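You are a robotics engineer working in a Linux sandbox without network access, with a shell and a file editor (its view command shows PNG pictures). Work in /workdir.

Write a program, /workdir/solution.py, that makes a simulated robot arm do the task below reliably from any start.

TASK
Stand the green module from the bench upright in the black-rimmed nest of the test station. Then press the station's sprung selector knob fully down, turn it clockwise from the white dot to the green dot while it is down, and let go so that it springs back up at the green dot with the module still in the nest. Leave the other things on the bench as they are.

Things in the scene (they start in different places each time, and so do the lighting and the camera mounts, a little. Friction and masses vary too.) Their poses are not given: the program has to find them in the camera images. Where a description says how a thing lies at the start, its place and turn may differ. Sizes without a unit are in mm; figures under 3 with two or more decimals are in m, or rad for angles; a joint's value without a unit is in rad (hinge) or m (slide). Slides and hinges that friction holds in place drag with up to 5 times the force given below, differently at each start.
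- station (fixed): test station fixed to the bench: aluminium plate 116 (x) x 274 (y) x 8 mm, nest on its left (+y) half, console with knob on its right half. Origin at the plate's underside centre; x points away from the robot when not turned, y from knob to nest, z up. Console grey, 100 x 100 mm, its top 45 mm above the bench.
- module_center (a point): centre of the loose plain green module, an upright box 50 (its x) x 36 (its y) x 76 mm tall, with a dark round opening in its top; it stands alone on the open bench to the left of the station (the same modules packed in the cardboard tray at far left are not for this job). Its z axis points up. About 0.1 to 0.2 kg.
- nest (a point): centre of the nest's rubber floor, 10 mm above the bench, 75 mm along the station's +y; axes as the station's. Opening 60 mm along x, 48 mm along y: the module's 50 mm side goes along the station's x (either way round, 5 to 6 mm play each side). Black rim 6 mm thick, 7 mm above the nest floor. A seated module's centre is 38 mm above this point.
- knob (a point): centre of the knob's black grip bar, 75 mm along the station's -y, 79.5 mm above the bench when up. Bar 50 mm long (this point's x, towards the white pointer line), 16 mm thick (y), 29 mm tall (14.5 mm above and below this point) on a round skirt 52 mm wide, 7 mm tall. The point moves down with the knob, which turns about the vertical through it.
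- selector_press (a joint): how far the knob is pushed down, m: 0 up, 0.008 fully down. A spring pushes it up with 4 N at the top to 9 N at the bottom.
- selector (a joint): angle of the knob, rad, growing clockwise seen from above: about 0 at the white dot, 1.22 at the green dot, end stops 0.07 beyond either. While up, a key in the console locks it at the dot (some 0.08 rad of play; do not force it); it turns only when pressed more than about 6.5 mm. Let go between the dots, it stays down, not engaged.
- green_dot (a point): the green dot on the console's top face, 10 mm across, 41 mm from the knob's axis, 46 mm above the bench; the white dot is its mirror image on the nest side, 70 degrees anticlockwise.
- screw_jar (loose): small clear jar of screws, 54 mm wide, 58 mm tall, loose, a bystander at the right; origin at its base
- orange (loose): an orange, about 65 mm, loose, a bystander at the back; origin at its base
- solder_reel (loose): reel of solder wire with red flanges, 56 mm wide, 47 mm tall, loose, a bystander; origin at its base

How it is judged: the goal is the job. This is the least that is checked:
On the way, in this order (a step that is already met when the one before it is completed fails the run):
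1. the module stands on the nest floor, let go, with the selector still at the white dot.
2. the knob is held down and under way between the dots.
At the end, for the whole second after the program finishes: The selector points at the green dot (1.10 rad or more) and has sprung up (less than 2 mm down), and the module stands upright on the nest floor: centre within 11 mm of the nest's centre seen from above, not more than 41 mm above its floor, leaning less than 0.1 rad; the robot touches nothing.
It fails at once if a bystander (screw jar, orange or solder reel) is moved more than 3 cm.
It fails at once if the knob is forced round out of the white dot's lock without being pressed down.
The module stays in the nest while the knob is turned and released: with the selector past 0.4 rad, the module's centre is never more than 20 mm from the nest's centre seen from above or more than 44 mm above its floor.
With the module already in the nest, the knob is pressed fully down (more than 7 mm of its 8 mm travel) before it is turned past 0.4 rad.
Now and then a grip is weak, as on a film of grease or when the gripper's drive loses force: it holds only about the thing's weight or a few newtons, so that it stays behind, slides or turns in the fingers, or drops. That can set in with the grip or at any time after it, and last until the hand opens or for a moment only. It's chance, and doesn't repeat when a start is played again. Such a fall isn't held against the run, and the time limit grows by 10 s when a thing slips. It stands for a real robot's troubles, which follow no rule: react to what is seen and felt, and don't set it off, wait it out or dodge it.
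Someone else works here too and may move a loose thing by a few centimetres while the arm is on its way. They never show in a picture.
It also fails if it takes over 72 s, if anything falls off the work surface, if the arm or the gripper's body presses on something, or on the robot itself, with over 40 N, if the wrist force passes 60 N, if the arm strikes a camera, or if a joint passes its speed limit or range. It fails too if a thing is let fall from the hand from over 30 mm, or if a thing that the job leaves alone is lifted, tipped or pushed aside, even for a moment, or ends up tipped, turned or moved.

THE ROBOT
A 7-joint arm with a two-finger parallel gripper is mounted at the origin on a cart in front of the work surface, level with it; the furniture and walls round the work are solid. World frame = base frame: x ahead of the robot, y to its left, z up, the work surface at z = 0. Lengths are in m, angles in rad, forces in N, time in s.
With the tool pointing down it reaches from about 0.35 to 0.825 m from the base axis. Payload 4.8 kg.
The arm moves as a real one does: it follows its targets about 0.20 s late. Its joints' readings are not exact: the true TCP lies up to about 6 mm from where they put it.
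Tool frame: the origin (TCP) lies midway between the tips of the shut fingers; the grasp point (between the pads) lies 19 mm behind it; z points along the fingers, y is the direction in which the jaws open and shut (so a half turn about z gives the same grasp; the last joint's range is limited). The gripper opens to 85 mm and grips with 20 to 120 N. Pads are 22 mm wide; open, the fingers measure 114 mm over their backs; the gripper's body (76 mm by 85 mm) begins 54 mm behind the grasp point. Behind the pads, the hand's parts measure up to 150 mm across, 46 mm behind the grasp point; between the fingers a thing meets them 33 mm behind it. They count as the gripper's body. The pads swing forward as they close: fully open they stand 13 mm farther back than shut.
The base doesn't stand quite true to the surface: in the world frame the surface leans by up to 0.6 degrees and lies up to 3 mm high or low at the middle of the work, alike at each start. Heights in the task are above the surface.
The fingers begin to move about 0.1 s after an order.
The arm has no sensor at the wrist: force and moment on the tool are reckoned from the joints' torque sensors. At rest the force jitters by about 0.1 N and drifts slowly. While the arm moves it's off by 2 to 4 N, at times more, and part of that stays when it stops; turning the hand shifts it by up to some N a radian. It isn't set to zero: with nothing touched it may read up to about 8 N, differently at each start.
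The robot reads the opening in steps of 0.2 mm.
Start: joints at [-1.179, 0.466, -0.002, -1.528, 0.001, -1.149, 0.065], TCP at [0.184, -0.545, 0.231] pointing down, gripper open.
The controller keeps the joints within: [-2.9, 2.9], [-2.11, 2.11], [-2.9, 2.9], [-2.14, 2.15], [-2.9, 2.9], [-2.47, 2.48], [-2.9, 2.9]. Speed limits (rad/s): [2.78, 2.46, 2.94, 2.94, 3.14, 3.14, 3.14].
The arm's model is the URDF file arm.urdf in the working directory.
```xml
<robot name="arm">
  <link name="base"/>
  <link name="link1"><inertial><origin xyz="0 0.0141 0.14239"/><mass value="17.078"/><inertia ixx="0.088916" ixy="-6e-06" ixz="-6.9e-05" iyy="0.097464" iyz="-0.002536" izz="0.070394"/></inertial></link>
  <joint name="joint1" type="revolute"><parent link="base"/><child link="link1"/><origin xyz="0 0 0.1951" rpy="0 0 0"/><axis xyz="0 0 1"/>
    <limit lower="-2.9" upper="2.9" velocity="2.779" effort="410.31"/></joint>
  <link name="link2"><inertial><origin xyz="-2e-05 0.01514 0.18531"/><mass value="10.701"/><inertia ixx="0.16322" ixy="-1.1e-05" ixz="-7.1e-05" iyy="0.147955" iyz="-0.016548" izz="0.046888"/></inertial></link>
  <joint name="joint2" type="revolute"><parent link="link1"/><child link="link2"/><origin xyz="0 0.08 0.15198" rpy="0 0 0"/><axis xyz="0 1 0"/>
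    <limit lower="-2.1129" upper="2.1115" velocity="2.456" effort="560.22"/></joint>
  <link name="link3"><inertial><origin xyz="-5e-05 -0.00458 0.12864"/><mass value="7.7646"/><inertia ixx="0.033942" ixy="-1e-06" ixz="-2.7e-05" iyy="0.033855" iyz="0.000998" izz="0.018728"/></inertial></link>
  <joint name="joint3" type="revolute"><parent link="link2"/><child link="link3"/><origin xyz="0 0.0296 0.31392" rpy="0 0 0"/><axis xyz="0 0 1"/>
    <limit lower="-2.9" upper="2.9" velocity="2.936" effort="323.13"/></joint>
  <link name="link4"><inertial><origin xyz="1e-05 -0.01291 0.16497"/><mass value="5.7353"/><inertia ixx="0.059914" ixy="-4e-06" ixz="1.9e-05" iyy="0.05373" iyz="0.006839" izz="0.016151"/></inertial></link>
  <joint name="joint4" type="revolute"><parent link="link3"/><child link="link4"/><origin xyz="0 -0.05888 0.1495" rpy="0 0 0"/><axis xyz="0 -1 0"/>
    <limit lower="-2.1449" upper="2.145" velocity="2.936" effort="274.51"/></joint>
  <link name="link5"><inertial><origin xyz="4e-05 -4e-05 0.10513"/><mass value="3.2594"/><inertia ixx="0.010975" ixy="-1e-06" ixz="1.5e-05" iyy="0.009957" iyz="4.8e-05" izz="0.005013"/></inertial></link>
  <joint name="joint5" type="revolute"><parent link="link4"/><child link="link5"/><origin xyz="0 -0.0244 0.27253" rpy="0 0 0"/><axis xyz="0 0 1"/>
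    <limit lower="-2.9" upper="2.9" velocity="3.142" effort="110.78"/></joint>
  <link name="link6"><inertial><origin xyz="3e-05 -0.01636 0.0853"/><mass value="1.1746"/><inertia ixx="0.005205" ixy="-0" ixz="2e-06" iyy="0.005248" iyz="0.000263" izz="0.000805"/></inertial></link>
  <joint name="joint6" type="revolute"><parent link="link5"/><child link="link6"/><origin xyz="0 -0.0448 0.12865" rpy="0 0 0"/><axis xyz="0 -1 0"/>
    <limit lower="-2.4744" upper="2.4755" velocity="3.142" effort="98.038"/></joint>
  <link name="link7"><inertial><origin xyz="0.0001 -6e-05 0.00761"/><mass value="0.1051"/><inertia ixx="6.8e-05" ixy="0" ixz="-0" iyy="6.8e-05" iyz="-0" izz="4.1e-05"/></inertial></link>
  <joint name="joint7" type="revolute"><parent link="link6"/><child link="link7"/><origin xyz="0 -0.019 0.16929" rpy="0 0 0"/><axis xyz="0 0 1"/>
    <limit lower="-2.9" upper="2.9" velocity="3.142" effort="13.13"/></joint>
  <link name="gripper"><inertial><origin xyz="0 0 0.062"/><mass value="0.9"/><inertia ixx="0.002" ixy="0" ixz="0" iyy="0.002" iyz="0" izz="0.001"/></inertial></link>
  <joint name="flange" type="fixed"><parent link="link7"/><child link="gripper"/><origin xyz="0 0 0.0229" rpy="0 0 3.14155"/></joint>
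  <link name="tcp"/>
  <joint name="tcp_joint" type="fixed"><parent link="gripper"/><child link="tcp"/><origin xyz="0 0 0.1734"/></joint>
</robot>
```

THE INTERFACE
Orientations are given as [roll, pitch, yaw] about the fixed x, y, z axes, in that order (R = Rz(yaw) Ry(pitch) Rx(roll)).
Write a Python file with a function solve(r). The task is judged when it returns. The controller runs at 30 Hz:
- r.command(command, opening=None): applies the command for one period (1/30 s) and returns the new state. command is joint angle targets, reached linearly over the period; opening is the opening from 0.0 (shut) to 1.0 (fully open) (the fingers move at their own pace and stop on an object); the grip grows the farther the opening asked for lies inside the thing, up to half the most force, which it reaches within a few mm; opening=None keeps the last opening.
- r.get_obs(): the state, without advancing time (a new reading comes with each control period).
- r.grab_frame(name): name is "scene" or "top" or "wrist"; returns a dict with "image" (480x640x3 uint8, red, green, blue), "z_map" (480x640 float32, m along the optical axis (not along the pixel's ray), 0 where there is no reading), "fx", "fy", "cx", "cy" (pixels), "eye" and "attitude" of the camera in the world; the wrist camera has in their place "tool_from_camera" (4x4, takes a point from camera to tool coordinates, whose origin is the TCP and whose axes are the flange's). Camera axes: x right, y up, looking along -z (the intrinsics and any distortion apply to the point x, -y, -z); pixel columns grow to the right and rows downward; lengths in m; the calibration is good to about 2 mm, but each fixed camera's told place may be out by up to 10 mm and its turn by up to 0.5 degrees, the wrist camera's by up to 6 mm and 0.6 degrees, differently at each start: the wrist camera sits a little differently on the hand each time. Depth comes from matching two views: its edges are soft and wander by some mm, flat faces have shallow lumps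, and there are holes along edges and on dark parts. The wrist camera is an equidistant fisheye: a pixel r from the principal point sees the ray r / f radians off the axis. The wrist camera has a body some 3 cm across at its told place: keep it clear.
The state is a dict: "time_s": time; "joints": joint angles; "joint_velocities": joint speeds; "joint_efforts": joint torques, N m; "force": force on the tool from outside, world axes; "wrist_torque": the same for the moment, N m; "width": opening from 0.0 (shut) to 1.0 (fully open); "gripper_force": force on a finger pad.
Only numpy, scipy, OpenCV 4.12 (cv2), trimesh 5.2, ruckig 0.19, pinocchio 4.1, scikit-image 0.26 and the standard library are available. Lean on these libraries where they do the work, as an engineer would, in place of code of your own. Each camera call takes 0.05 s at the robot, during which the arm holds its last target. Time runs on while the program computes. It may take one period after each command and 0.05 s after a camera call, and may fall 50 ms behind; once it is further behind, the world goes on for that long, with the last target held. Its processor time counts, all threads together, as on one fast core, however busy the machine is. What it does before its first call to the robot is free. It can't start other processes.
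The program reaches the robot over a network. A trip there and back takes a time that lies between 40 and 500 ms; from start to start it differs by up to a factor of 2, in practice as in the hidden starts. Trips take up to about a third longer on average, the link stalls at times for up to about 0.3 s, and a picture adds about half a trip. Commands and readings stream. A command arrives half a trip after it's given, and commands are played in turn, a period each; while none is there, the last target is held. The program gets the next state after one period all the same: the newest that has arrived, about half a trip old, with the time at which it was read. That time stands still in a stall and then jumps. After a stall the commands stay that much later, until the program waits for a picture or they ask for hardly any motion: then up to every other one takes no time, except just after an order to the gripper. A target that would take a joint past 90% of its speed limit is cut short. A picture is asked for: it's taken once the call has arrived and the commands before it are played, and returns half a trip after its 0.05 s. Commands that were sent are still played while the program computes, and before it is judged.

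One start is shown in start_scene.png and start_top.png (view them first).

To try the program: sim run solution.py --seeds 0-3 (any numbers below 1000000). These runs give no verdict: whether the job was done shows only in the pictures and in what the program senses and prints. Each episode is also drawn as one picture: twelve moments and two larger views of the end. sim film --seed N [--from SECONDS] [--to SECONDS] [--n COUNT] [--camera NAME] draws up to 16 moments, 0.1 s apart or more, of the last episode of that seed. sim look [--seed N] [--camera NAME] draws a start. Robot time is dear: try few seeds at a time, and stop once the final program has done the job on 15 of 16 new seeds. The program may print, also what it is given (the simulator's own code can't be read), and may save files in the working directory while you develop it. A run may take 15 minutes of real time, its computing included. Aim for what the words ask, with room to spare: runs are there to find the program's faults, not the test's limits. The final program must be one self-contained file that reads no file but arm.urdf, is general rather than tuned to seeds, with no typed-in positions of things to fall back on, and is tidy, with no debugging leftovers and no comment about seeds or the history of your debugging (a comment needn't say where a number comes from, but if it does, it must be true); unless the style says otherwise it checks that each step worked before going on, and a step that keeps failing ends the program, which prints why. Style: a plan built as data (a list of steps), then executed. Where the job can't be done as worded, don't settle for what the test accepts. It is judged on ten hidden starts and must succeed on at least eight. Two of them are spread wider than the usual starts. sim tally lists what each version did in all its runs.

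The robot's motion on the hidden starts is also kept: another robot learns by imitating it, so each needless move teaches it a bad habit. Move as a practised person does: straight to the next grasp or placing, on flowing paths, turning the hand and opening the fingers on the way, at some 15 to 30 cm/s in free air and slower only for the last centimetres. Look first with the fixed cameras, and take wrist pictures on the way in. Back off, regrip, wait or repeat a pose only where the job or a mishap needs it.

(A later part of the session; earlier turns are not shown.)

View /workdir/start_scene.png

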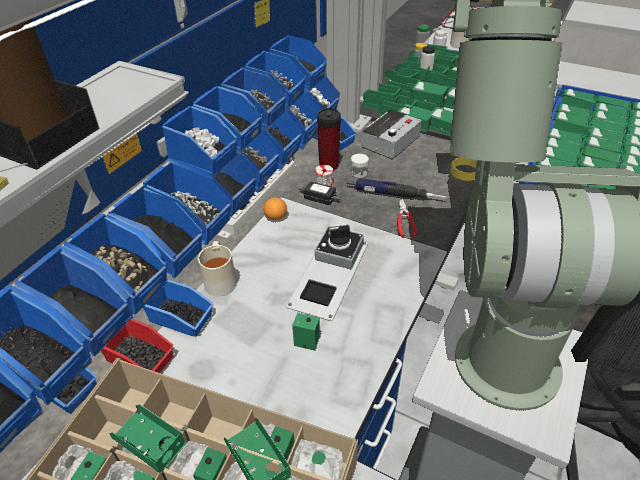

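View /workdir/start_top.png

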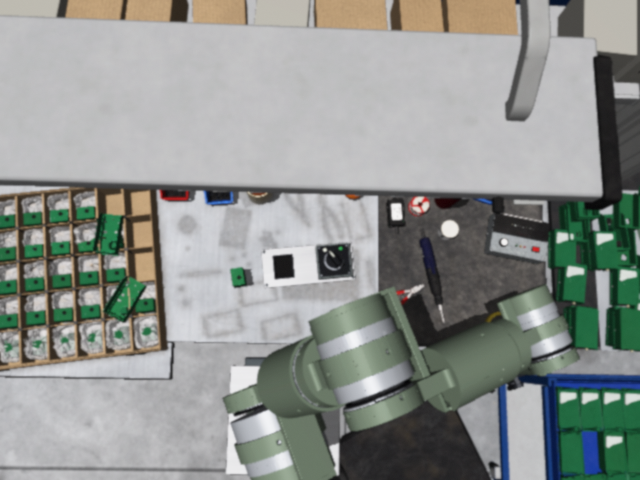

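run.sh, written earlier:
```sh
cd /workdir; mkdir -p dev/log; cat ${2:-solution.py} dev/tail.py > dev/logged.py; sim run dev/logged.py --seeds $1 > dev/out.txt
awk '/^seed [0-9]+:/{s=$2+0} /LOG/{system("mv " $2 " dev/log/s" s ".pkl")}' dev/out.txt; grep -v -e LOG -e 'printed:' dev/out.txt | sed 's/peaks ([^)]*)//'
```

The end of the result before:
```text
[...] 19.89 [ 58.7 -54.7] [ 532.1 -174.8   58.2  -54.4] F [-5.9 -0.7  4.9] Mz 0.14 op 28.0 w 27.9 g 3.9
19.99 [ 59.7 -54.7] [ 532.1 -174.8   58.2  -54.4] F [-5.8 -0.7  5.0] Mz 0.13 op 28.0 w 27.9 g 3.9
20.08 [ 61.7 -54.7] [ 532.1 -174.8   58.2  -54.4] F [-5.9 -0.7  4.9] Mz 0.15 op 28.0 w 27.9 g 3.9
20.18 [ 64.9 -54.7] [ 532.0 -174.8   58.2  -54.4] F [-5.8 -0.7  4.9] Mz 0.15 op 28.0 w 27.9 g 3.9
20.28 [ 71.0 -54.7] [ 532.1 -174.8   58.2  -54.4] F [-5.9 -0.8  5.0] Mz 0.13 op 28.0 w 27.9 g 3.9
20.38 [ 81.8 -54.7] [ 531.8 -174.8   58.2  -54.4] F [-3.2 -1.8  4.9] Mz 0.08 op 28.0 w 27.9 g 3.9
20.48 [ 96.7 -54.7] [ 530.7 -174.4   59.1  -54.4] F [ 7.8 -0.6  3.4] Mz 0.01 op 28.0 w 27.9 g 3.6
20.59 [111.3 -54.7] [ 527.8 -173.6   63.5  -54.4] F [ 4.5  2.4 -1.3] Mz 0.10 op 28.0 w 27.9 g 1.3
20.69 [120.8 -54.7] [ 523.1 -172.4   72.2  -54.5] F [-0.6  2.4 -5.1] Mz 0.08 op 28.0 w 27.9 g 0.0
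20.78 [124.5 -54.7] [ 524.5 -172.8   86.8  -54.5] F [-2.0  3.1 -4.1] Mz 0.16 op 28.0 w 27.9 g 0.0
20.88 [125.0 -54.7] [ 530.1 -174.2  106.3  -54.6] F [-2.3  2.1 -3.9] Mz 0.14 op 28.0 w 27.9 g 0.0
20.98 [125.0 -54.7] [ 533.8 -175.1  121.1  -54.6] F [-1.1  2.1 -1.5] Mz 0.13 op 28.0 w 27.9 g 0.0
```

```bash
cd /workdir; PYTHONPATH=dev python - <<'E'
from ed import *
rep("0.0454 * side, -0.013","0.0454 * side, -0.0153")
rep("[-edge, face, -0.019], [-edge, face, -0.036]","[-edge, face, tip - 0.006], [-edge, face, tip - 0.023]")
rep("[edge, backing, -0.016], [edge, backing, -0.046]","[edge, backing, tip - 0.003], [edge, backing, tip - 0.033]")
rep("0.03, 0.0035 ","0.03, 0.0025 ")
between("    def feel_down(","    def picture(",'''    def feel_down(self, legs, depth):
        """Follow the legs, then creep down by up to `depth`; True if something hard is met."""
        recent = deque(maxlen=24)
        for pose in self.path([*legs, (raised(legs[-1][0], -depth), FEELING)]):
            self.command(pose)
            self.wait(lambda: self.stale < 3, 1.0)
            recent.append(self.force[2])
            if recent[-1] - np.median(recent) > 6:
                self.pose = at_height(pose, self.tool[2, 3])
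                return True
        return False

    def grip(self, width):
        """Close on a thing, lightly enough that it slides in the pads before a knock gets hard."""
        for opening in np.linspace(width + 0.002, width - SQUEEZE, 6):
            self.command(self.pose, opening)
        return self.wait(lambda: abs(self.width - width) < 0.003 and self.pad_force > 6, 0.8)

    def release(self, width, opening):
        require(self.wait(lambda: self.width > width + 0.004, 1.5, opening), "the fingers did not open")

''')
rep("TURN_RATE = 1.5\n","TURN_RATE = 1.5\nSQUEEZE = 0.0009        # how far inside a thing the fingers are sent, for a grip of some 25 N\n")
rep('''        self.state = self.robot.command(self.joints, None if opening is None else opening / MAX_OPENING)
''','''        state = self.robot.command(self.joints, None if opening is None else opening / MAX_OPENING)
        self.stale = self.stale + 1 if state["time_s"] == self.state["time_s"] else 0
        self.state = state
''')
rep('''        self.joints = np.array(self.state["joints"])
''','''        self.stale = 0                      # periods since the last new reading
        self.joints = np.array(self.state["joints"])
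''')
rep('''    def forward(''','''    @property
    def pad_force(self):
        return self.state["gripper_force"]

    def forward(''')
rep('''            self.command(self.pose, opening)
            if done():
                return True
        return False''','''            if done():
                return True
            self.command(self.pose, opening)
        return done()''')
rep("            print('   grasp', round(grasp.pose[3], 2), grasp.width, round(room, 4))\n","")
between("        obstacles = view.points[","        ahead =",'''        ignored = view.green.copy()     # the module and the hand, with their soft edges
        ignored[view.pixels] |= view.points[:, 2] > top[2, 3] + 0.04
        obstacles = view.points[(distance > 0.025) & (distance < 0.13)
                                & ~grow(ignored, 9 if view.fisheye else 4)[view.pixels]]
''')
rep("GRASP_DEPTH = 0.032","GRASP_DEPTH = 0.027");rep("CARRY_HEIGHT = 0.034","CARRY_HEIGHT = 0.042");rep("FINGER_ROOM = 0.018","FINGER_ROOM = 0.020")
between("    def reach_for_module(",None,'''    def rise(self, opening):
        """After a mishap, get clear straight upwards."""
        arm = self.arm
        if arm.pose[2] < HOVER - 0.01:
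            arm.move([(at_height(arm.pose, HOVER), NEAR)], opening)

    def reach_for_module(self):
        arm = self.arm
        self.rise(self.grasp.width + FINGER_ROOM)
        hover = at_height(self.grasp.pose, HOVER)
        # The straight line is bowed outwards if it passes too close to the arm's base.
        line = np.linspace(arm.pose, hover, 7)
        radius = np.hypot(line[:, 0], line[:, 1])
        bow = max(0.0, min(0.41, *radius[[0, -1]]) - radius.min()) * np.sin(np.linspace(0, np.pi, 7))
        line[:, :2] *= (1 + bow / radius)[:, None]
        arm.move([(pose, FAST) for pose in line[1:]], MAX_OPENING if self.mount is None else None)
        view = self.wrist_view()
        top, size = measure_module(view, hover, 0.12)
        require(abs(size - MODULE[:2]).max() < 0.008, "the module is not seen standing upright")
        self.choose_grasp(view, top)
        print("DBG grasp", self.grasp.pose - hover, self.grasp.width, hover)

    def grasp_module(self):
        arm, (pose, width) = self.arm, self.grasp
        free = arm.force
        legs = [(raised(pose, GRASP_DEPTH + 0.02), NEAR), (pose, 0.7 * NEAR)]
        require(arm.move(legs, width + FINGER_ROOM, stop=lambda: np.linalg.norm(arm.force - free) > 14),
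                "the hand met something on the way down")
        arm.settle(0.004)
        require(arm.grip(width), "the fingers have no firm hold of the module")

    def require_module_held(self):
        if self.arm.pad_force < 0.2:
            self.grasp.pose[:2] = self.arm.tool[:2, 3]
            self.grasp.pose[3] = self.arm.pose[3]
            raise StepFailed("the module slipped out of the fingers")

    def carry_module(self):
        arm = self.arm
        yaw = self.nest_yaw(self.grasp)
        height = max(MODULE[2] - GRASP_DEPTH, self.grasp.pose[2]) + CARRY_HEIGHT
        hover = at_height(hand_pose(apply(self.station, NEST), yaw), height)
        for pose in arm.path([(at_height(arm.pose, height), NEAR), (hover, CARRY)]):
            arm.command(pose)
            self.require_module_held()
        view = self.wrist_view()
        self.require_module_held()
        self.update_station(view, 0.026)
        top, _ = measure_module(view, hover, 0.06)
        in_hand = self.mount @ np.linalg.inv(view.pose) @ top
        lean = np.arctan2(in_hand[0, 2], -in_hand[2, 2])
        self.target = hand_pose(apply(self.station, NEST), yaw, -lean if abs(lean) > 0.04 else 0.0)
        self.target[:3] -= hand_frame(self.target)[:3, :3] @ apply(in_hand, -MODULE[2] * UP)
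        print("DBG foot", apply(in_hand, -MODULE[2] * UP), round(lean, 3), self.target - hover)

    def seat_module(self):
        arm, target = self.arm, self.target
        legs = [(raised(target, 0.016), NEAR / 2), (raised(target, 0.005), GENTLE),
                (raised(target, 0.0015), GENTLE / 3)]
        touched = arm.feel_down(legs, 0.007)
        print("DBG floor", touched, round(arm.pose[2] - target[2], 4))
        self.require_module_held()
        require(touched and arm.pose[2] < target[2] + 0.004, "the module did not come down on the nest's floor")
        arm.release(self.grasp.width, self.grasp.width + FINGER_ROOM)

    def knob_pose(self):
        """The hand astride the bar at the white dot, its fingertips on the skirt."""
        return hand_pose(apply(self.station, SKIRT), yaw_of(self.station) + DOT_ANGLE)

    def reach_for_knob(self):
        arm = self.arm
        self.grasp = self.grasp._replace(pose=hand_pose(arm.pose[:3], arm.pose[3]))
        arm.move([(raised(arm.pose, 0.02), NEAR), (at_height(arm.pose, HOVER - 0.012), CARRY),
                  (at_height(self.knob_pose(), HOVER), CARRY)])
        view = self.wrist_view()
        self.update_station(view, 0.010)
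        top, size = measure_module(view, apply(self.station, NEST), 0.1)
        seated = np.linalg.inv(self.station) @ top
        offset = seated[:3, 3] - NEST - MODULE[2] * UP
        print("DBG seated", offset, seated[:2, 2], np.array(measure_knob(view, self.station)))
        require(np.hypot(*offset[:2]) < 0.011 and abs(offset[2]) < 0.006 and seated[2, 2] > np.cos(0.08),
                "the module does not stand upright in the nest")

    def grasp_knob(self):
        arm, pose = self.arm, self.knob_pose()
        legs = [(raised(pose, height), speed) for height, speed in ((0.04, NEAR), (0.008, NEAR), (0, GENTLE))]
        arm.move(legs, BAR_THICKNESS + FINGER_ROOM)
        self.free_force = arm.force
        arm.settle(0.003)
        require(arm.grip(BAR_THICKNESS), "the fingers have no firm hold of the knob")

    def press_knob(self):
        arm, bottom = self.arm, raised(self.knob_pose(), -KNOB_TRAVEL)
        touched = arm.feel_down([(raised(bottom, 0.002), GENTLE / 3)], 0.006)
        print("DBG bottom", touched, round(arm.pose[2] - bottom[2], 4), arm.force - self.free_force)
        require(touched and arm.pose[2] < bottom[2] + 0.003, "the knob did not go fully down")

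    def turn_knob(self):
        arm = self.arm
        green = arm.pose - [0, 0, 0, 2 * DOT_ANGLE + 0.015, 0]
        F = []  # DBG
        for pose in arm.path([(green, NEAR)], turn_rate=0.9):
            load = arm.force - self.free_force
            F.append(np.r_[load, arm.state["wrist_torque"][2]])  # DBG
            arm.command(raised(pose, np.clip((load[2] - 16) * 4e-5, -0.0005, 0.0008)))
        arm.settle(0.003)
        print("DBG load", np.min(F, 0).round(2), np.max(F, 0).round(2), F[-1].round(1))

    def release_knob(self):
        arm = self.arm
        arm.release(BAR_THICKNESS, 0.06)
        arm.move([(raised(arm.pose, 0.03), NEAR), (at_height(arm.pose, HOVER), CARRY)])
        view = self.wrist_view()
        self.update_station(view, 0.008)
        angle, down = measure_knob(view, self.station)
        print("DBG knob", round(angle, 3), round(down, 4))
        require(angle > 2 * DOT_ANGLE - 0.12 and down < 0.003, "the knob has not sprung up at the green dot")


Step = namedtuple("Step", "name action on_failure")

PLAN = [
    Step("survey", Job.survey, "survey"),
    Step("reach for module", Job.reach_for_module, "survey"),
    Step("grasp module", Job.grasp_module, "reach for module"),
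    Step("carry module", Job.carry_module, "reach for module"),
    Step("seat module", Job.seat_module, "carry module"),
    Step("reach for knob", Job.reach_for_knob, "reach for module"),
    Step("grasp knob", Job.grasp_knob, None),
    Step("press knob", Job.press_knob, None),
    Step("turn knob", Job.turn_knob, None),
    Step("release knob", Job.release_knob, None),
]
MAX_FAILURES = 3


def solve(r):
    job, failures = Job(r), Counter()
    names = [step.name for step in PLAN]
    index = 0
    while index < len(PLAN):
        step = PLAN[index]
        try:
            step.action(job)
            index += 1
        except StepFailed as problem:
            failures[step.name] += 1
            print(f"{step.name}: {problem}", job.arm.state["time_s"])
            if failures[step.name] == MAX_FAILURES or not step.on_failure:
                print(f"Giving up: '{step.name}' keeps failing.")
                return
            index = names.index(step.on_failure)
    print("Done: the module is in the nest and the selector is at the green dot.")
''')
save()
E
bash dev/run.sh 1-8
```

```text
seed 1: ran (23.95 s, 0.15 s of it while the program computed)
  : {'wrist_N': 31.22, 'joint_speed': 0.39}
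    DBG grasp [-0.0084  0.0071 -0.0767  0.0796  0.    ] 0.036 [ 0.533   0.1617  0.125  -0.6109  0.    ]
    DBG foot [ 0.0004 -0.0004  0.0485] -0.009 [-0.0051  0.0046 -0.032   0.      0.    ]
    DBG floor True -0.0012
    DBG seated [-0.0006 -0.0012 -0.0033] [0.002 0.008] [-0.0224 -0.0005]
    DBG bottom True 0.0005 [-0.3503  3.3635 16.2644]
    DBG load [-2.89 -3.9  16.26  0.26] [ 4.5   3.75 31.21  0.52] [ 4.5 -3.9 25.7  0.4]
    DBG knob 1.229 -0.0006
    Done: the module is in the nest and the selector is at the green dot.
seed 2: ran (23.82 s, 0.17 s of it while the program computed)
  : {'wrist_N': 20.83, 'joint_speed': 0.32}; upsets: ['module was moved 19 mm at 3.5 s']
    DBG grasp [ 0.0249 -0.016  -0.0767 -0.1963  0.    ] 0.036 [0.5156 0.2365 0.125  0.4363 0.    ]
    DBG foot [-0.0003  0.0003  0.0489] -0.013 [ 0.0097 -0.0107 -0.0305  0.      0.    ]
    DBG floor True -0.0019
    DBG seated [-0.     -0.001  -0.0036] [-0.0006 -0.0035] [-0.0166 -0.0007]
    DBG bottom True 0.0007 [-1.6601  8.9852 12.838 ]
    DBG load [-5.3  -5.62 12.84 -0.15] [-0.63 10.13 17.63  0.13] [-5.3 -5.6 14.3  0.1]
    DBG knob 1.234 -0.0007
    Done: the module is in the nest and the selector is at the green dot.
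seed 3: ran (17.09 s, 0.22 s of it while the program computed)
  : {'wrist_N': 11.81, 'joint_speed': 0.56}; upsets: ['module was moved 25 mm at 3.3 s']
    DBG grasp [-0.0133  0.0251 -0.0771 -0.23    0.    ] 0.036 [ 0.49    0.3239  0.125  -1.3963  0.    ]
    carry module: the path leaves the arm's reach 8.8333
    reach for module: the module is not where it was expected 11.5917
    reach for module: the module is not seen standing upright 14.45
    reach for module: the module is not seen standing upright 15.725
    Giving up: 'reach for module' keeps failing.
seed 4: ran (25.8 s, 0.25 s of it while the program computed)
  : {'wrist_N': 33.11, 'joint_speed': 0.34}
    DBG grasp [ 0.0085  0.0039 -0.0755 -0.0941  0.    ] 0.036 [0.5242 0.3164 0.125  0.8727 0.    ]
    DBG foot [-0.0005  0.0002  0.0494] -0.01 [ 0.0074  0.0003 -0.031   0.      0.    ]
    DBG floor True -0.0015
    DBG seated [-0.     -0.002  -0.0033] [0.0019 0.002 ] [ 0.04   -0.0006]
    DBG bottom True 0.0005 [-2.4226  5.8108 16.4031]
    DBG load [-9.22  1.56 16.4  -0.07] [-2.42  7.89 34.02  0.2 ] [-6.   3.6 28.   0. ]
    DBG knob 1.259 -0.0005
    Done: the module is in the nest and the selector is at the green dot.
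seed 5: ran (24.02 s, 0.22 s of it while the program computed)
  : {'wrist_N': 27.56, 'joint_speed': 0.34}
    DBG grasp [-0.0055  0.0077 -0.0779  0.0903  0.    ] 0.036 [ 0.517   0.1789  0.125  -0.7854  0.    ]
    DBG foot [ 0.0008 -0.0001  0.0481] -0.007 [-0.0046  0.0043 -0.0322  0.      0.    ]
    DBG floor True -0.002
    DBG seated [-0.0001 -0.     -0.0043] [-0.0011  0.0044] [-0.0241 -0.0009]
    DBG bottom True 0.0007 [-2.3078  6.7978 16.3996]
    DBG load [-5.01 -0.52 16.4  -0.1 ] [-0.68  9.34 28.21  1.29] [-2.2 -0.5 25.5 -0.1]
    DBG knob 1.214 -0.0007
    Done: the module is in the nest and the selector is at the green dot.
seed 6: ran (24.93 s, 0.17 s of it while the program computed)
  : {'wrist_N': 27.11, 'joint_speed': 0.34}
    DBG grasp [-0.003  -0.002  -0.0783  0.0943  0.    ] 0.036 [ 0.4539  0.3252  0.125  -0.5236  0.    ]
    DBG foot [ 0.0003 -0.0008  0.0484] -0.007 [-0.0055 -0.005  -0.0319  0.      0.    ]
    DBG floor True -0.0018
    DBG seated [ 0.0002 -0.0012 -0.0039] [0.0034 0.005 ] [ 0.0097 -0.0009]
    DBG bottom True 0.0003 [-1.6696  4.9796 15.1334]
    DBG load [-5.56  3.64 15.13 -1.07] [ 0.03  7.92 27.52 -0.19] [-2.4  4.8 25.1 -0.5]
    DBG knob 1.236 -0.0007
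    Done: the module is in the nest and the selector is at the green dot.
seed 7: ran (23.34 s, 0.18 s of it while the program computed)
  : {'wrist_N': 25.22, 'joint_speed': 0.33}
    DBG grasp [ 0.0092 -0.     -0.0778 -0.3118  0.    ] 0.036 [0.4443 0.2751 0.125  0.6981 0.    ]
    DBG foot [-0.0005  0.0003  0.0485] -0.007 [ 0.0131 -0.0003 -0.0315  0.      0.    ]
    DBG floor True -0.0019
    DBG seated [ 0.0003 -0.0003 -0.0036] [-0.0018  0.0064] [ 0.0498 -0.0008]
    DBG bottom True 0.0009 [ 1.8359  4.6801 13.0473]
    DBG load [-1.37 -2.19 13.05 -0.04] [ 3.35  5.75 24.97  0.29] [ 1.3 -2.2 21.2  0. ]
    DBG knob 1.243 -0.0009
    Done: the module is in the nest and the selector is at the green dot.
seed 8: ran (25.26 s, 0.17 s of it while the program computed)
  : {'wrist_N': 29.71, 'joint_speed': 0.33}; upsets: ['module was moved 16 mm at 4.1 s']
    DBG grasp [ 0.0043  0.0185 -0.0787  0.3241  0.    ] 0.036 [ 0.44    0.2831  0.125  -0.7854  0.    ]
    DBG foot [0.0002 0.0001 0.0485] -0.009 [-0.0037  0.0017 -0.0324  0.      0.    ]
    DBG floor True -0.0018
    DBG seated [ 0.0005 -0.0015 -0.0035] [-0.0053  0.0045] [-0.041  -0.0008]
    DBG bottom True 0.0006 [-5.7824  9.4405 16.3733]
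    DBG load [-8.81 -1.58 16.37 -0.19] [-4.49 10.37 27.64  0.15] [-7.2 -1.6 24.6  0. ]
    DBG knob 1.206 -0.0007
    Done: the module is in the nest and the selector is at the green dot.
seed 1 drawn, picture: /workdir/pics/film_19_1.png
seed 2 drawn, picture: /workdir/pics/film_19_2.png
seed 3 drawn, picture: /workdir/pics/film_19_3.png
seed 4 drawn, picture: /workdir/pics/film_19_4.png
seed 5 drawn, picture: /workdir/pics/film_19_5.png
seed 6 drawn, picture: /workdir/pics/film_19_6.png
seed 7 drawn, picture: /workdir/pics/film_19_7.png
seed 8 drawn, picture: /workdir/pics/film_19_8.png
8 run
```

```bash
cd /workdir; python dev/trace.py 5 9 24 4; python dev/trace.py 6 16 22 6; python dev/pics.py 3 6
```

View /workdir/dev/a.png

View /workdir/pics/film_19_5.png

```text
9.30 [91.0 -8.4] [482.0 -52.9  92.4  -8.3] F [ 0.0 -2.8 -0.6] Mz 0.25 op 35.1 w 35.4 g 20.6
9.43 [89.9 -8.4] [481.8 -53.4  92.3  -8.3] F [-0.2 -3.1 -0.6] Mz 0.31 op 35.1 w 35.4 g 20.6
9.57 [86.3 -8.4] [481.7 -53.6  92.2  -8.4] F [-0.2 -3.4 -0.6] Mz 0.37 op 35.1 w 35.4 g 20.6
9.70 [80.7 -8.4] [481.7 -53.6  91.9  -8.4] F [ 0.1 -3.1 -0.5] Mz 0.28 op 35.1 w 35.4 g 20.6
9.83 [75.4 -8.4] [481.1 -53.6  89.5  -8.4] F [-0.1 -2.8 -0.3] Mz 0.27 op 35.1 w 35.4 g 20.6
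9.97 [70.8 -8.4] [479.2 -53.5  84.3  -8.5] F [ 0.0 -4.1 -2.5] Mz 0.37 op 35.1 w 35.4 g 20.6
10.10 [67.0 -8.4] [477.0 -52.8  78.2  -8.6] F [ 0.4 -4.1 -3.2] Mz 0.29 op 35.1 w 35.4 g 20.6
10.23 [64.0 -8.4] [476.1 -51.0  73.1  -8.5] F [ 0.9 -3.7 -2.9] Mz 0.18 op 35.1 w 35.4 g 20.6
10.37 [62.2 -8.4] [476.2 -49.9  69.1  -8.4] F [ 0.4 -4.6 -2.1] Mz 0.35 op 35.1 w 35.4 g 20.6
10.50 [61.0 -8.4] [476.3 -49.2  65.8  -8.4] F [-0.2 -1.8 -2.9] Mz 0.22 op 35.1 w 35.4 g 20.6
10.63 [60.2 -8.4] [476.2 -49.2  63.2  -8.4] F [-0.5 -3.3 -2.7] Mz 0.39 op 35.1 w 35.4 g 20.6
10.77 [59.8 -8.4] [476.3 -49.2  61.7  -8.4] F [-0.5 -3.9 -1.4] Mz 0.46 op 35.1 w 35.4 g 20.6
10.90 [59.5 -8.4] [476.5 -49.1  60.9  -8.4] F [-0.8 -3.7 -0.7] Mz 0.48 op 35.1 w 35.4 g 20.6
11.03 [59.2 -8.4] [476.5 -49.1  60.3  -8.4] F [-0.7 -3.8 -0.9] Mz 0.44 op 35.1 w 35.4 g 20.6
11.17 [58.8 -8.4] [476.4 -49.1  59.8  -8.4] F [-0.4 -3.6 -1.4] Mz 0.40 op 35.1 w 35.4 g 20.6
11.30 [58.5 -8.4] [476.4 -49.1  59.4  -8.4] F [-0.0 -3.7 -1.6] Mz 0.34 op 35.1 w 35.4 g 20.6
11.43 [58.2 -8.4] [476.4 -49.1  59.0  -8.4] F [ 0.1 -3.6 -1.8] Mz 0.28 op 35.1 w 35.4 g 20.6
11.57 [57.8 -8.4] [476.4 -49.1  58.7  -8.4] F [ 0.1 -3.4 -2.0] Mz 0.30 op 35.1 w 35.4 g 20.6
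11.70 [57.5 -8.4] [476.4 -49.1  58.3  -8.4] F [-0.0 -2.9 -1.6] Mz 0.27 op 35.1 w 35.4 g 20.6
11.83 [57.2 -8.4] [476.4 -49.1  58.0  -8.4] F [-1.0 -3.3 -1.8] Mz 0.50 op 35.1 w 35.4 g 20.6
11.97 [56.8 -8.4] [476.4 -49.1  57.7  -8.4] F [-0.9 -3.3 -1.7] Mz 0.47 op 35.1 w 35.4 g 20.6
12.10 [56.5 -8.4] [476.4 -49.1  57.3  -8.4] F [-0.7 -3.3 -2.0] Mz 0.43 op 35.1 w 35.4 g 20.6
12.22 [56.2 -8.4] [476.4 -49.1  57.0  -8.4] F [-0.3 -3.1 -2.0] Mz 0.35 op 35.1 w 35.4 g 20.6
12.37 [56.8 -8.4] [476.3 -49.1  56.8  -8.4] F [-3.9 -2.2 11.1] Mz 0.54 op 56.0 w 35.4 g 22.2
12.50 [56.8 -8.4] [476.3 -49.1  56.8  -8.4] F [-4.2 -2.0 13.8] Mz 0.54 op 56.0 w 35.4 g 22.5
12.63 [56.8 -8.4] [476.6 -49.1  56.7  -8.4] F [-1.2 -4.0  0.4] Mz 0.62 op 56.0 w 40.1 g 0.0
12.77 [57.4 -8.4] [476.7 -49.1  56.7  -8.4] F [-1.3 -4.1 -0.1] Mz 0.59 op 56.0 w 55.8 g 0.0
12.90 [61.8 -8.4] [476.7 -49.1  56.7  -8.4] F [-1.3 -3.9  0.0] Mz 0.59 op 56.0 w 56.0 g 0.0
13.03 [72.1 -8.4] [476.7 -49.1  56.7  -8.4] F [-1.2 -4.0 -0.0] Mz 0.58 op 56.0 w 56.0 g 0.0
13.17 [88.0 -8.3] [476.2 -49.1  56.8  -8.4] F [-0.8 -4.1 -0.1] Mz 0.60 op 56.0 w 56.0 g 0.0
13.30 [104.3  -7.4] [471.3 -49.0  60.5  -8.4] F [ 0.6 -4.5 -1.6] Mz 0.33 op 56.0 w 56.0 g 0.0
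13.43 [113.4  -4.0] [468.9 -48.9  73.4  -8.4] F [-2.7 -5.5 -2.6] Mz 0.93 op 56.0 w 56.0 g 0.0
13.57 [ 116.2    1.1] [474.3 -49.2  94.2  -7.7] F [-0.7 -3.3 -0.8] Mz 0.51 op 56.0 w 56.0 g 0.0
13.70 [ 118.1    6.5] [477.5 -56.2 111.1  -5.3] F [-1.1 -2.5 -1.3] Mz 0.55 op 56.0 w 56.0 g 0.0
13.83 [ 119.9   11.9] [475.1 -73.0 118.2  -1.3] F [-0.1 -2.9 -0.8] Mz 0.37 op 56.0 w 56.0 g 0.0
13.97 [ 121.8   17.3] [471.1 -94.8 120.0   3.6] F [-1.5 -4.0  1.4] Mz 0.76 op 56.0 w 56.0 g 0.0
14.10 [ 123.5   22.4] [ 467.6 -117.6  121.9    8.8] F [-1.9 -1.7 -0.5] Mz 0.53 op 56.0 w 56.0 g 0.0
14.23 [ 124.7   25.8] [ 464.7 -140.6  124.7   14.2] F [-0.4 -3.9 -0.5] Mz 0.68 op 56.0 w 56.0 g 0.0
14.37 [ 125.0   26.7] [ 462.1 -163.3  128.2   19.4] F [-1.3 -3.8 -0.9] Mz 0.74 op 56.0 w 56.0 g 0.0
14.50 [ 125.0   26.8] [ 459.8 -182.3  130.3   23.5] F [-1.0 -5.6 -0.1] Mz 0.97 op 56.0 w 56.0 g 0.0
14.63 [ 125.0   26.8] [ 458.1 -192.8  130.6   25.7] F [-0.8 -4.5 -1.0] Mz 0.80 op 56.0 w 56.0 g 0.0
14.77 [ 125.0   26.8] [ 457.1 -195.9  129.7   26.6] F [-1.8 -5.9  1.3] Mz 1.20 op 56.0 w 56.0 g 0.0
15.19 [ 124.3   26.8] [ 454.6 -197.6  124.8   26.8] F [-3.0 -4.9  1.5] Mz 1.19 op 36.0 w 56.0 g 0.0
15.32 [ 119.5   26.7] [ 454.6 -197.8  124.9   26.8] F [-2.9 -4.8  1.0] Mz 1.17 op 36.0 w 54.7 g 0.0
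15.46 [ 109.0   26.7] [ 454.6 -197.9  124.9   26.8] F [-2.9 -4.8  1.0] Mz 1.14 op 36.0 w 36.6 g 0.0
15.59 [ 96.3  26.6] [ 454.3 -197.9  123.9   26.8] F [-2.9 -4.3  0.6] Mz 1.02 op 36.0 w 36.0 g 0.0
15.72 [ 84.0  26.6] [ 458.9 -199.6  118.6   26.7] F [-1.3 -5.4  0.3] Mz 1.09 op 36.0 w 36.0 g 0.0
15.86 [ 74.5  26.6] [ 458.7 -199.8  106.2   26.7] F [-1.5 -2.8  0.6] Mz 0.66 op 36.0 w 36.0 g 0.0
15.99 [ 69.2  26.6] [ 454.7 -198.5   90.8   26.7] F [-0.9 -5.6  0.2] Mz 1.10 op 36.0 w 36.0 g 0.0
16.12 [ 66.6  26.6] [ 453.7 -198.2   78.9   26.7] F [-0.7 -5.7 -0.8] Mz 1.12 op 36.0 w 36.0 g 0.0
16.26 [ 65.9  26.6] [ 453.9 -198.3   71.6   26.7] F [ 0.4 -6.3 -1.8] Mz 1.09 op 36.0 w 36.0 g 0.0
16.39 [ 65.9  26.6] [ 454.4 -198.4   68.3   26.7] F [ 0.2 -6.2 -1.4] Mz 1.12 op 36.0 w 36.0 g 0.0
16.52 [ 65.9  26.6] [ 454.8 -198.6   67.2   26.7] F [ 1.0 -6.8 -0.5] Mz 1.14 op 16.3 w 36.0 g 0.0
16.66 [ 65.9  26.6] [ 455.0 -198.7   66.9   26.7] F [ 0.8 -5.6 -0.0] Mz 0.91 op 15.1 w 35.4 g 0.0
16.79 [ 65.9  26.6] [ 454.8 -198.6   66.5   26.7] F [-1.7 -0.5  3.1] Mz 1.12 op 15.1 w 16.9 g 3.2
16.93 [ 65.9  26.6] [ 454.5 -198.5   66.2   26.7] F [ 0.4 -0.3  4.7] Mz 1.24 op 15.1 w 15.7 g 28.6
17.05 [ 65.5  26.6] [ 454.5 -198.4   66.1   26.7] F [ 0.4 -0.5  4.6] Mz 1.24 op 15.1 w 15.7 g 28.6
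17.19 [ 64.5  26.6] [ 454.5 -198.4   66.1   26.7] F [ 0.4 -0.4  4.7] Mz 1.24 op 15.1 w 15.7 g 28.6
17.32 [ 63.2  26.6] [ 454.5 -198.4   66.1   26.7] F [ 0.4 -0.4  4.6] Mz 1.23 op 15.1 w 15.7 g 28.6
17.46 [ 61.9  26.6] [ 454.7 -198.5   65.8   26.7] F [-1.9  0.6  4.4] Mz 1.29 op 15.1 w 15.7 g 28.6
17.59 [ 60.7  26.6] [ 454.8 -198.5   64.7   26.7] F [-3.2  1.4  4.2] Mz 1.27 op 15.1 w 15.7 g 28.6
17.73 [ 59.8  26.6] [ 454.6 -198.5   63.1   26.7] F [-0.6  0.1  5.1] Mz 1.24 op 15.1 w 15.7 g 28.8
17.86 [ 59.4  26.6] [ 454.6 -198.5   61.9   26.7] F [-1.2  0.3  4.4] Mz 1.28 op 15.1 w 15.7 g 28.8
17.99 [ 59.1  26.6] [ 454.6 -198.5   60.8   26.7] F [ 0.3  0.9  5.2] Mz 1.06 op 15.1 w 15.7 g 28.8
18.12 [ 58.7  26.6] [ 454.6 -198.5   60.2   26.7] F [-0.5 -0.1  5.5] Mz 1.29 op 15.1 w 15.7 g 28.9
18.26 [ 58.4  26.6] [ 454.6 -198.5   59.7   26.7] F [-1.0  0.1  6.2] Mz 1.32 op 15.1 w 15.7 g 29.0
18.39 [ 58.1  26.6] [ 454.7 -198.5   59.5   26.7] F [-1.4  0.6  6.7] Mz 1.26 op 15.1 w 15.7 g 29.0
18.52 [ 57.7  26.6] [ 454.7 -198.5   59.1   26.7] F [-1.1  0.7  6.8] Mz 1.23 op 15.1 w 15.7 g 29.0
18.66 [ 57.4  26.6] [ 454.7 -198.5   58.8   26.7] F [-1.7  0.6  7.3] Mz 1.28 op 15.1 w 15.7 g 29.1
18.79 [ 58.6  26.6] [ 454.7 -198.5   58.6   26.7] F [-2.0  1.2 18.1] Mz 1.28 op 15.1 w 15.7 g 30.1
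18.93 [ 58.9  25.9] [ 454.8 -198.6   58.5   26.7] F [-3.1  2.1 22.4] Mz 1.26 op 15.1 w 15.7 g 30.4
19.06 [ 59.0  22.6] [ 454.9 -198.6   58.5   26.7] F [-3.8  2.4 25.9] Mz 1.28 op 15.1 w 15.7 g 30.8
19.19 [ 59.1  16.5] [ 454.9 -198.6   58.5   26.3] F [-4.6  3.1 26.4] Mz 1.22 op 15.1 w 15.7 g 30.8
19.32 [ 59.1   9.8] [ 454.9 -198.6   58.5   24.3] F [-3.1  2.9 26.1] Mz 1.09 op 15.1 w 15.7 g 30.7
19.46 [ 59.1   3.0] [ 454.9 -198.6   58.5   19.9] F [-1.9  0.4 26.2] Mz 1.24 op 15.1 w 15.7 g 30.7
19.59 [59.1 -3.7] [ 454.9 -198.6   58.5   13.9] F [-1.5  1.2 26.8] Mz 0.87 op 15.1 w 15.7 g 30.7
19.73 [ 59.0 -10.4] [ 454.9 -198.6   58.5    7.3] F [-0.4  0.7 27.3] Mz 0.58 op 15.1 w 15.7 g 30.7
19.86 [ 59.0 -17.2] [ 454.9 -198.6   58.5    0.6] F [-2.9 -0.4 24.9] Mz 0.89 op 15.1 w 15.7 g 30.7
19.99 [ 59.0 -23.9] [ 454.9 -198.7   58.5   -6.1] F [-2.1 -2.6 24.7] Mz 0.79 op 15.1 w 15.7 g 30.8
20.12 [ 58.9 -30.6] [ 454.9 -198.7   58.5  -12.4] F [-2.2 -1.6 24.6] Mz 0.52 op 15.1 w 15.7 g 30.8
20.26 [ 59.0 -37.2] [ 454.9 -198.7   58.5  -19.6] F [-2.6 -4.3 25.4] Mz 0.56 op 15.1 w 15.7 g 30.8
20.39 [ 58.9 -42.1] [ 454.9 -198.7   58.5  -26.3] F [-3.2 -5.1 24.2] Mz 0.52 op 15.1 w 15.7 g 30.8
20.52 [ 59.0 -44.0] [ 454.9 -198.7   58.5  -33.0] F [-2.2 -5.3 23.6] Mz 0.11 op 15.1 w 15.7 g 30.9
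20.66 [ 59.0 -44.1] [ 454.9 -198.7   58.5  -38.7] F [-3.6 -6.6 24.5] Mz 0.19 op 15.1 w 15.7 g 30.9
20.79 [ 59.0 -44.1] [ 454.9 -198.7   58.5  -42.2] F [-4.4 -7.3 24.9] Mz 0.24 op 15.1 w 15.7 g 30.8
20.93 [ 59.0 -44.1] [ 454.9 -198.7   58.5  -43.6] F [-4.7 -7.9 25.0] Mz 0.24 op 60.0 w 15.7 g 30.8
21.06 [ 59.0 -44.1] [ 454.9 -198.7   58.5  -43.9] F [-4.5 -8.1 25.2] Mz 0.18 op 60.0 w 15.7 g 30.8
21.19 [ 59.0 -44.1] [ 454.8 -198.7   58.5  -44.1] F [-4.2 -7.9  9.5] Mz -0.01 op 60.0 w 20.4 g 4.0
21.32 [ 59.6 -44.1] [ 454.8 -198.7   58.4  -44.1] F [-3.6 -8.0  8.3] Mz -0.10 op 60.0 w 40.1 g 3.3
21.46 [ 64.2 -44.1] [ 454.8 -198.6   58.4  -44.1] F [ 0.5 -3.5  1.6] Mz -0.17 op 60.0 w 59.2 g 0.0
21.59 [ 74.1 -44.1] [ 454.8 -198.6   58.4  -44.1] F [ 0.3 -4.1  0.9] Mz -0.18 op 60.0 w 60.0 g 0.0
21.73 [ 87.6 -44.1] [ 453.7 -198.2   58.6  -44.1] F [ 0.4 -3.8 -0.3] Mz -0.17 op 60.0 w 60.0 g 0.0
21.86 [104.4 -44.1] [ 450.0 -196.9   63.4  -44.1] F [ 0.7 -2.6 -2.2] Mz -0.22 op 60.0 w 60.0 g 0.0
21.99 [118.9 -44.1] [ 448.6 -196.4   75.7  -44.1] F [-0.2 -2.6 -2.1] Mz -0.13 op 60.0 w 60.0 g 0.0
22.12 [124.5 -44.1] [ 452.7 -197.8   94.1  -44.1] F [-1.5 -1.2 -1.6] Mz 0.27 op 60.0 w 60.0 g 0.0
22.26 [125.0 -44.1] [ 455.4 -198.8  112.0  -44.1] F [-0.1 -1.7 -1.3] Mz -0.04 op 60.0 w 60.0 g 0.0
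16.12 [ 115.0   30.2] [ 499.7 -142.9  124.6   30.3] F [-3.8  0.5 -0.6] Mz -0.70 op 36.0 w 46.5 g 0.0
16.32 [ 96.7  30.2] [ 499.4 -142.8  123.8   30.3] F [-5.0  0.5  0.4] Mz -0.78 op 36.0 w 36.0 g 0.0
16.52 [ 79.1  30.1] [ 505.6 -144.5  113.8   30.2] F [-4.2 -0.0  1.2] Mz -0.83 op 36.0 w 36.0 g 0.0
16.73 [ 69.6  30.1] [ 500.8 -144.2   91.3   30.2] F [-4.2 -2.0  0.4] Mz -0.64 op 36.0 w 36.0 g 0.0
16.93 [ 66.5  30.1] [ 499.4 -143.9   75.1   30.2] F [-5.3 -0.4  0.4] Mz -0.93 op 36.0 w 36.0 g 0.0
17.05 [ 66.3  30.1] [ 499.8 -144.0   70.3   30.2] F [-4.2  0.1  0.1] Mz -0.73 op 36.0 w 36.0 g 0.0
17.32 [ 66.3  30.1] [ 500.7 -144.2   67.5   30.2] F [-5.4  1.4 -0.2] Mz -0.99 op 16.8 w 36.0 g 0.0
17.52 [ 66.3  30.1] [ 500.6 -144.2   66.9   30.2] F [-4.9  1.2  0.0] Mz -0.90 op 15.1 w 32.4 g 0.0
17.73 [ 66.3  30.1] [ 500.2 -144.1   66.5   30.2] F [-5.5  5.6  2.7] Mz -1.03 op 15.1 w 15.6 g 23.7
17.93 [ 65.9  30.1] [ 500.2 -144.0   66.4   30.2] F [-5.3  5.5  2.9] Mz -1.03 op 15.1 w 15.6 g 23.7
18.12 [ 64.3  30.1] [ 500.2 -144.1   66.4   30.2] F [-5.3  5.5  2.7] Mz -1.05 op 15.1 w 15.6 g 23.7
18.32 [ 62.3  30.1] [ 500.3 -144.1   65.9   30.2] F [-7.7  5.8  4.1] Mz -1.09 op 15.1 w 15.6 g 23.7
18.52 [ 60.6  30.1] [ 500.3 -144.1   63.8   30.2] F [-6.2  5.6  5.9] Mz -1.03 op 15.1 w 15.6 g 23.9
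18.72 [ 59.8  30.1] [ 500.3 -144.1   62.0   30.2] F [-5.7  4.8  6.3] Mz -1.01 op 15.1 w 15.6 g 24.1
18.93 [ 59.3  30.1] [ 500.3 -144.1   60.4   30.2] F [-5.9  4.5  7.3] Mz -1.03 op 15.1 w 15.6 g 24.1
19.12 [ 58.8  30.1] [ 500.3 -144.1   59.7   30.2] F [-5.9  4.9  7.8] Mz -1.00 op 15.1 w 15.6 g 24.3
19.32 [ 58.3  30.1] [ 500.3 -144.1   59.3   30.2] F [-5.3  5.5  8.4] Mz -0.87 op 15.1 w 15.6 g 24.4
19.52 [ 57.8  30.1] [ 500.3 -144.1   58.7   30.2] F [-5.6  5.1  8.9] Mz -0.89 op 15.1 w 15.6 g 24.4
19.72 [ 58.8  29.8] [ 500.4 -144.1   58.6   30.2] F [-7.0  5.5 21.7] Mz -0.85 op 15.1 w 15.6 g 25.9
19.92 [ 59.1  24.7] [ 500.4 -144.1   58.5   30.2] F [-8.0  6.0 27.3] Mz -0.84 op 15.1 w 15.6 g 26.6
20.12 [ 59.1  15.0] [ 500.4 -144.1   58.5   28.9] F [-7.9  6.8 27.3] Mz -0.66 op 15.1 w 15.6 g 25.7
20.32 [ 59.1   4.9] [ 500.5 -144.1   58.5   22.9] F [-9.2  5.2 26.9] Mz -0.90 op 15.1 w 15.6 g 25.4
20.52 [59.1 -5.2] [ 500.4 -144.1   58.5   13.5] F [-9.7  5.4 26.7] Mz -0.96 op 15.1 w 15.6 g 25.4
20.73 [ 58.9 -15.3] [ 500.5 -144.1   58.5    3.1] F [-7.6  6.5 24.6] Mz -0.77 op 15.1 w 15.6 g 25.2
20.92 [ 58.9 -25.5] [ 500.4 -144.1   58.5   -6.6] F [-6.6  5.5 22.7] Mz -0.60 op 15.1 w 15.6 g 25.0
21.12 [ 59.0 -35.2] [ 500.5 -144.1   58.5  -16.7] F [-5.2  3.8 23.6] Mz -0.19 op 15.1 w 15.6 g 25.0
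21.32 [ 58.9 -40.3] [ 500.4 -144.2   58.5  -27.2] F [-4.1  4.6 22.9] Mz -0.31 op 15.1 w 15.6 g 24.8
21.52 [ 59.0 -40.6] [ 500.5 -144.2   58.5  -35.6] F [-6.2  5.4 24.2] Mz -0.59 op 15.1 w 15.6 g 24.8
21.73 [ 59.0 -40.6] [ 500.5 -144.2   58.5  -39.6] F [-4.6  5.1 24.1] Mz -0.46 op 15.1 w 15.6 g 24.8
21.93 [ 59.0 -40.6] [ 500.5 -144.2   58.5  -40.3] F [-4.6  5.4 23.5] Mz -0.51 op 60.0 w 15.6 g 24.8
```

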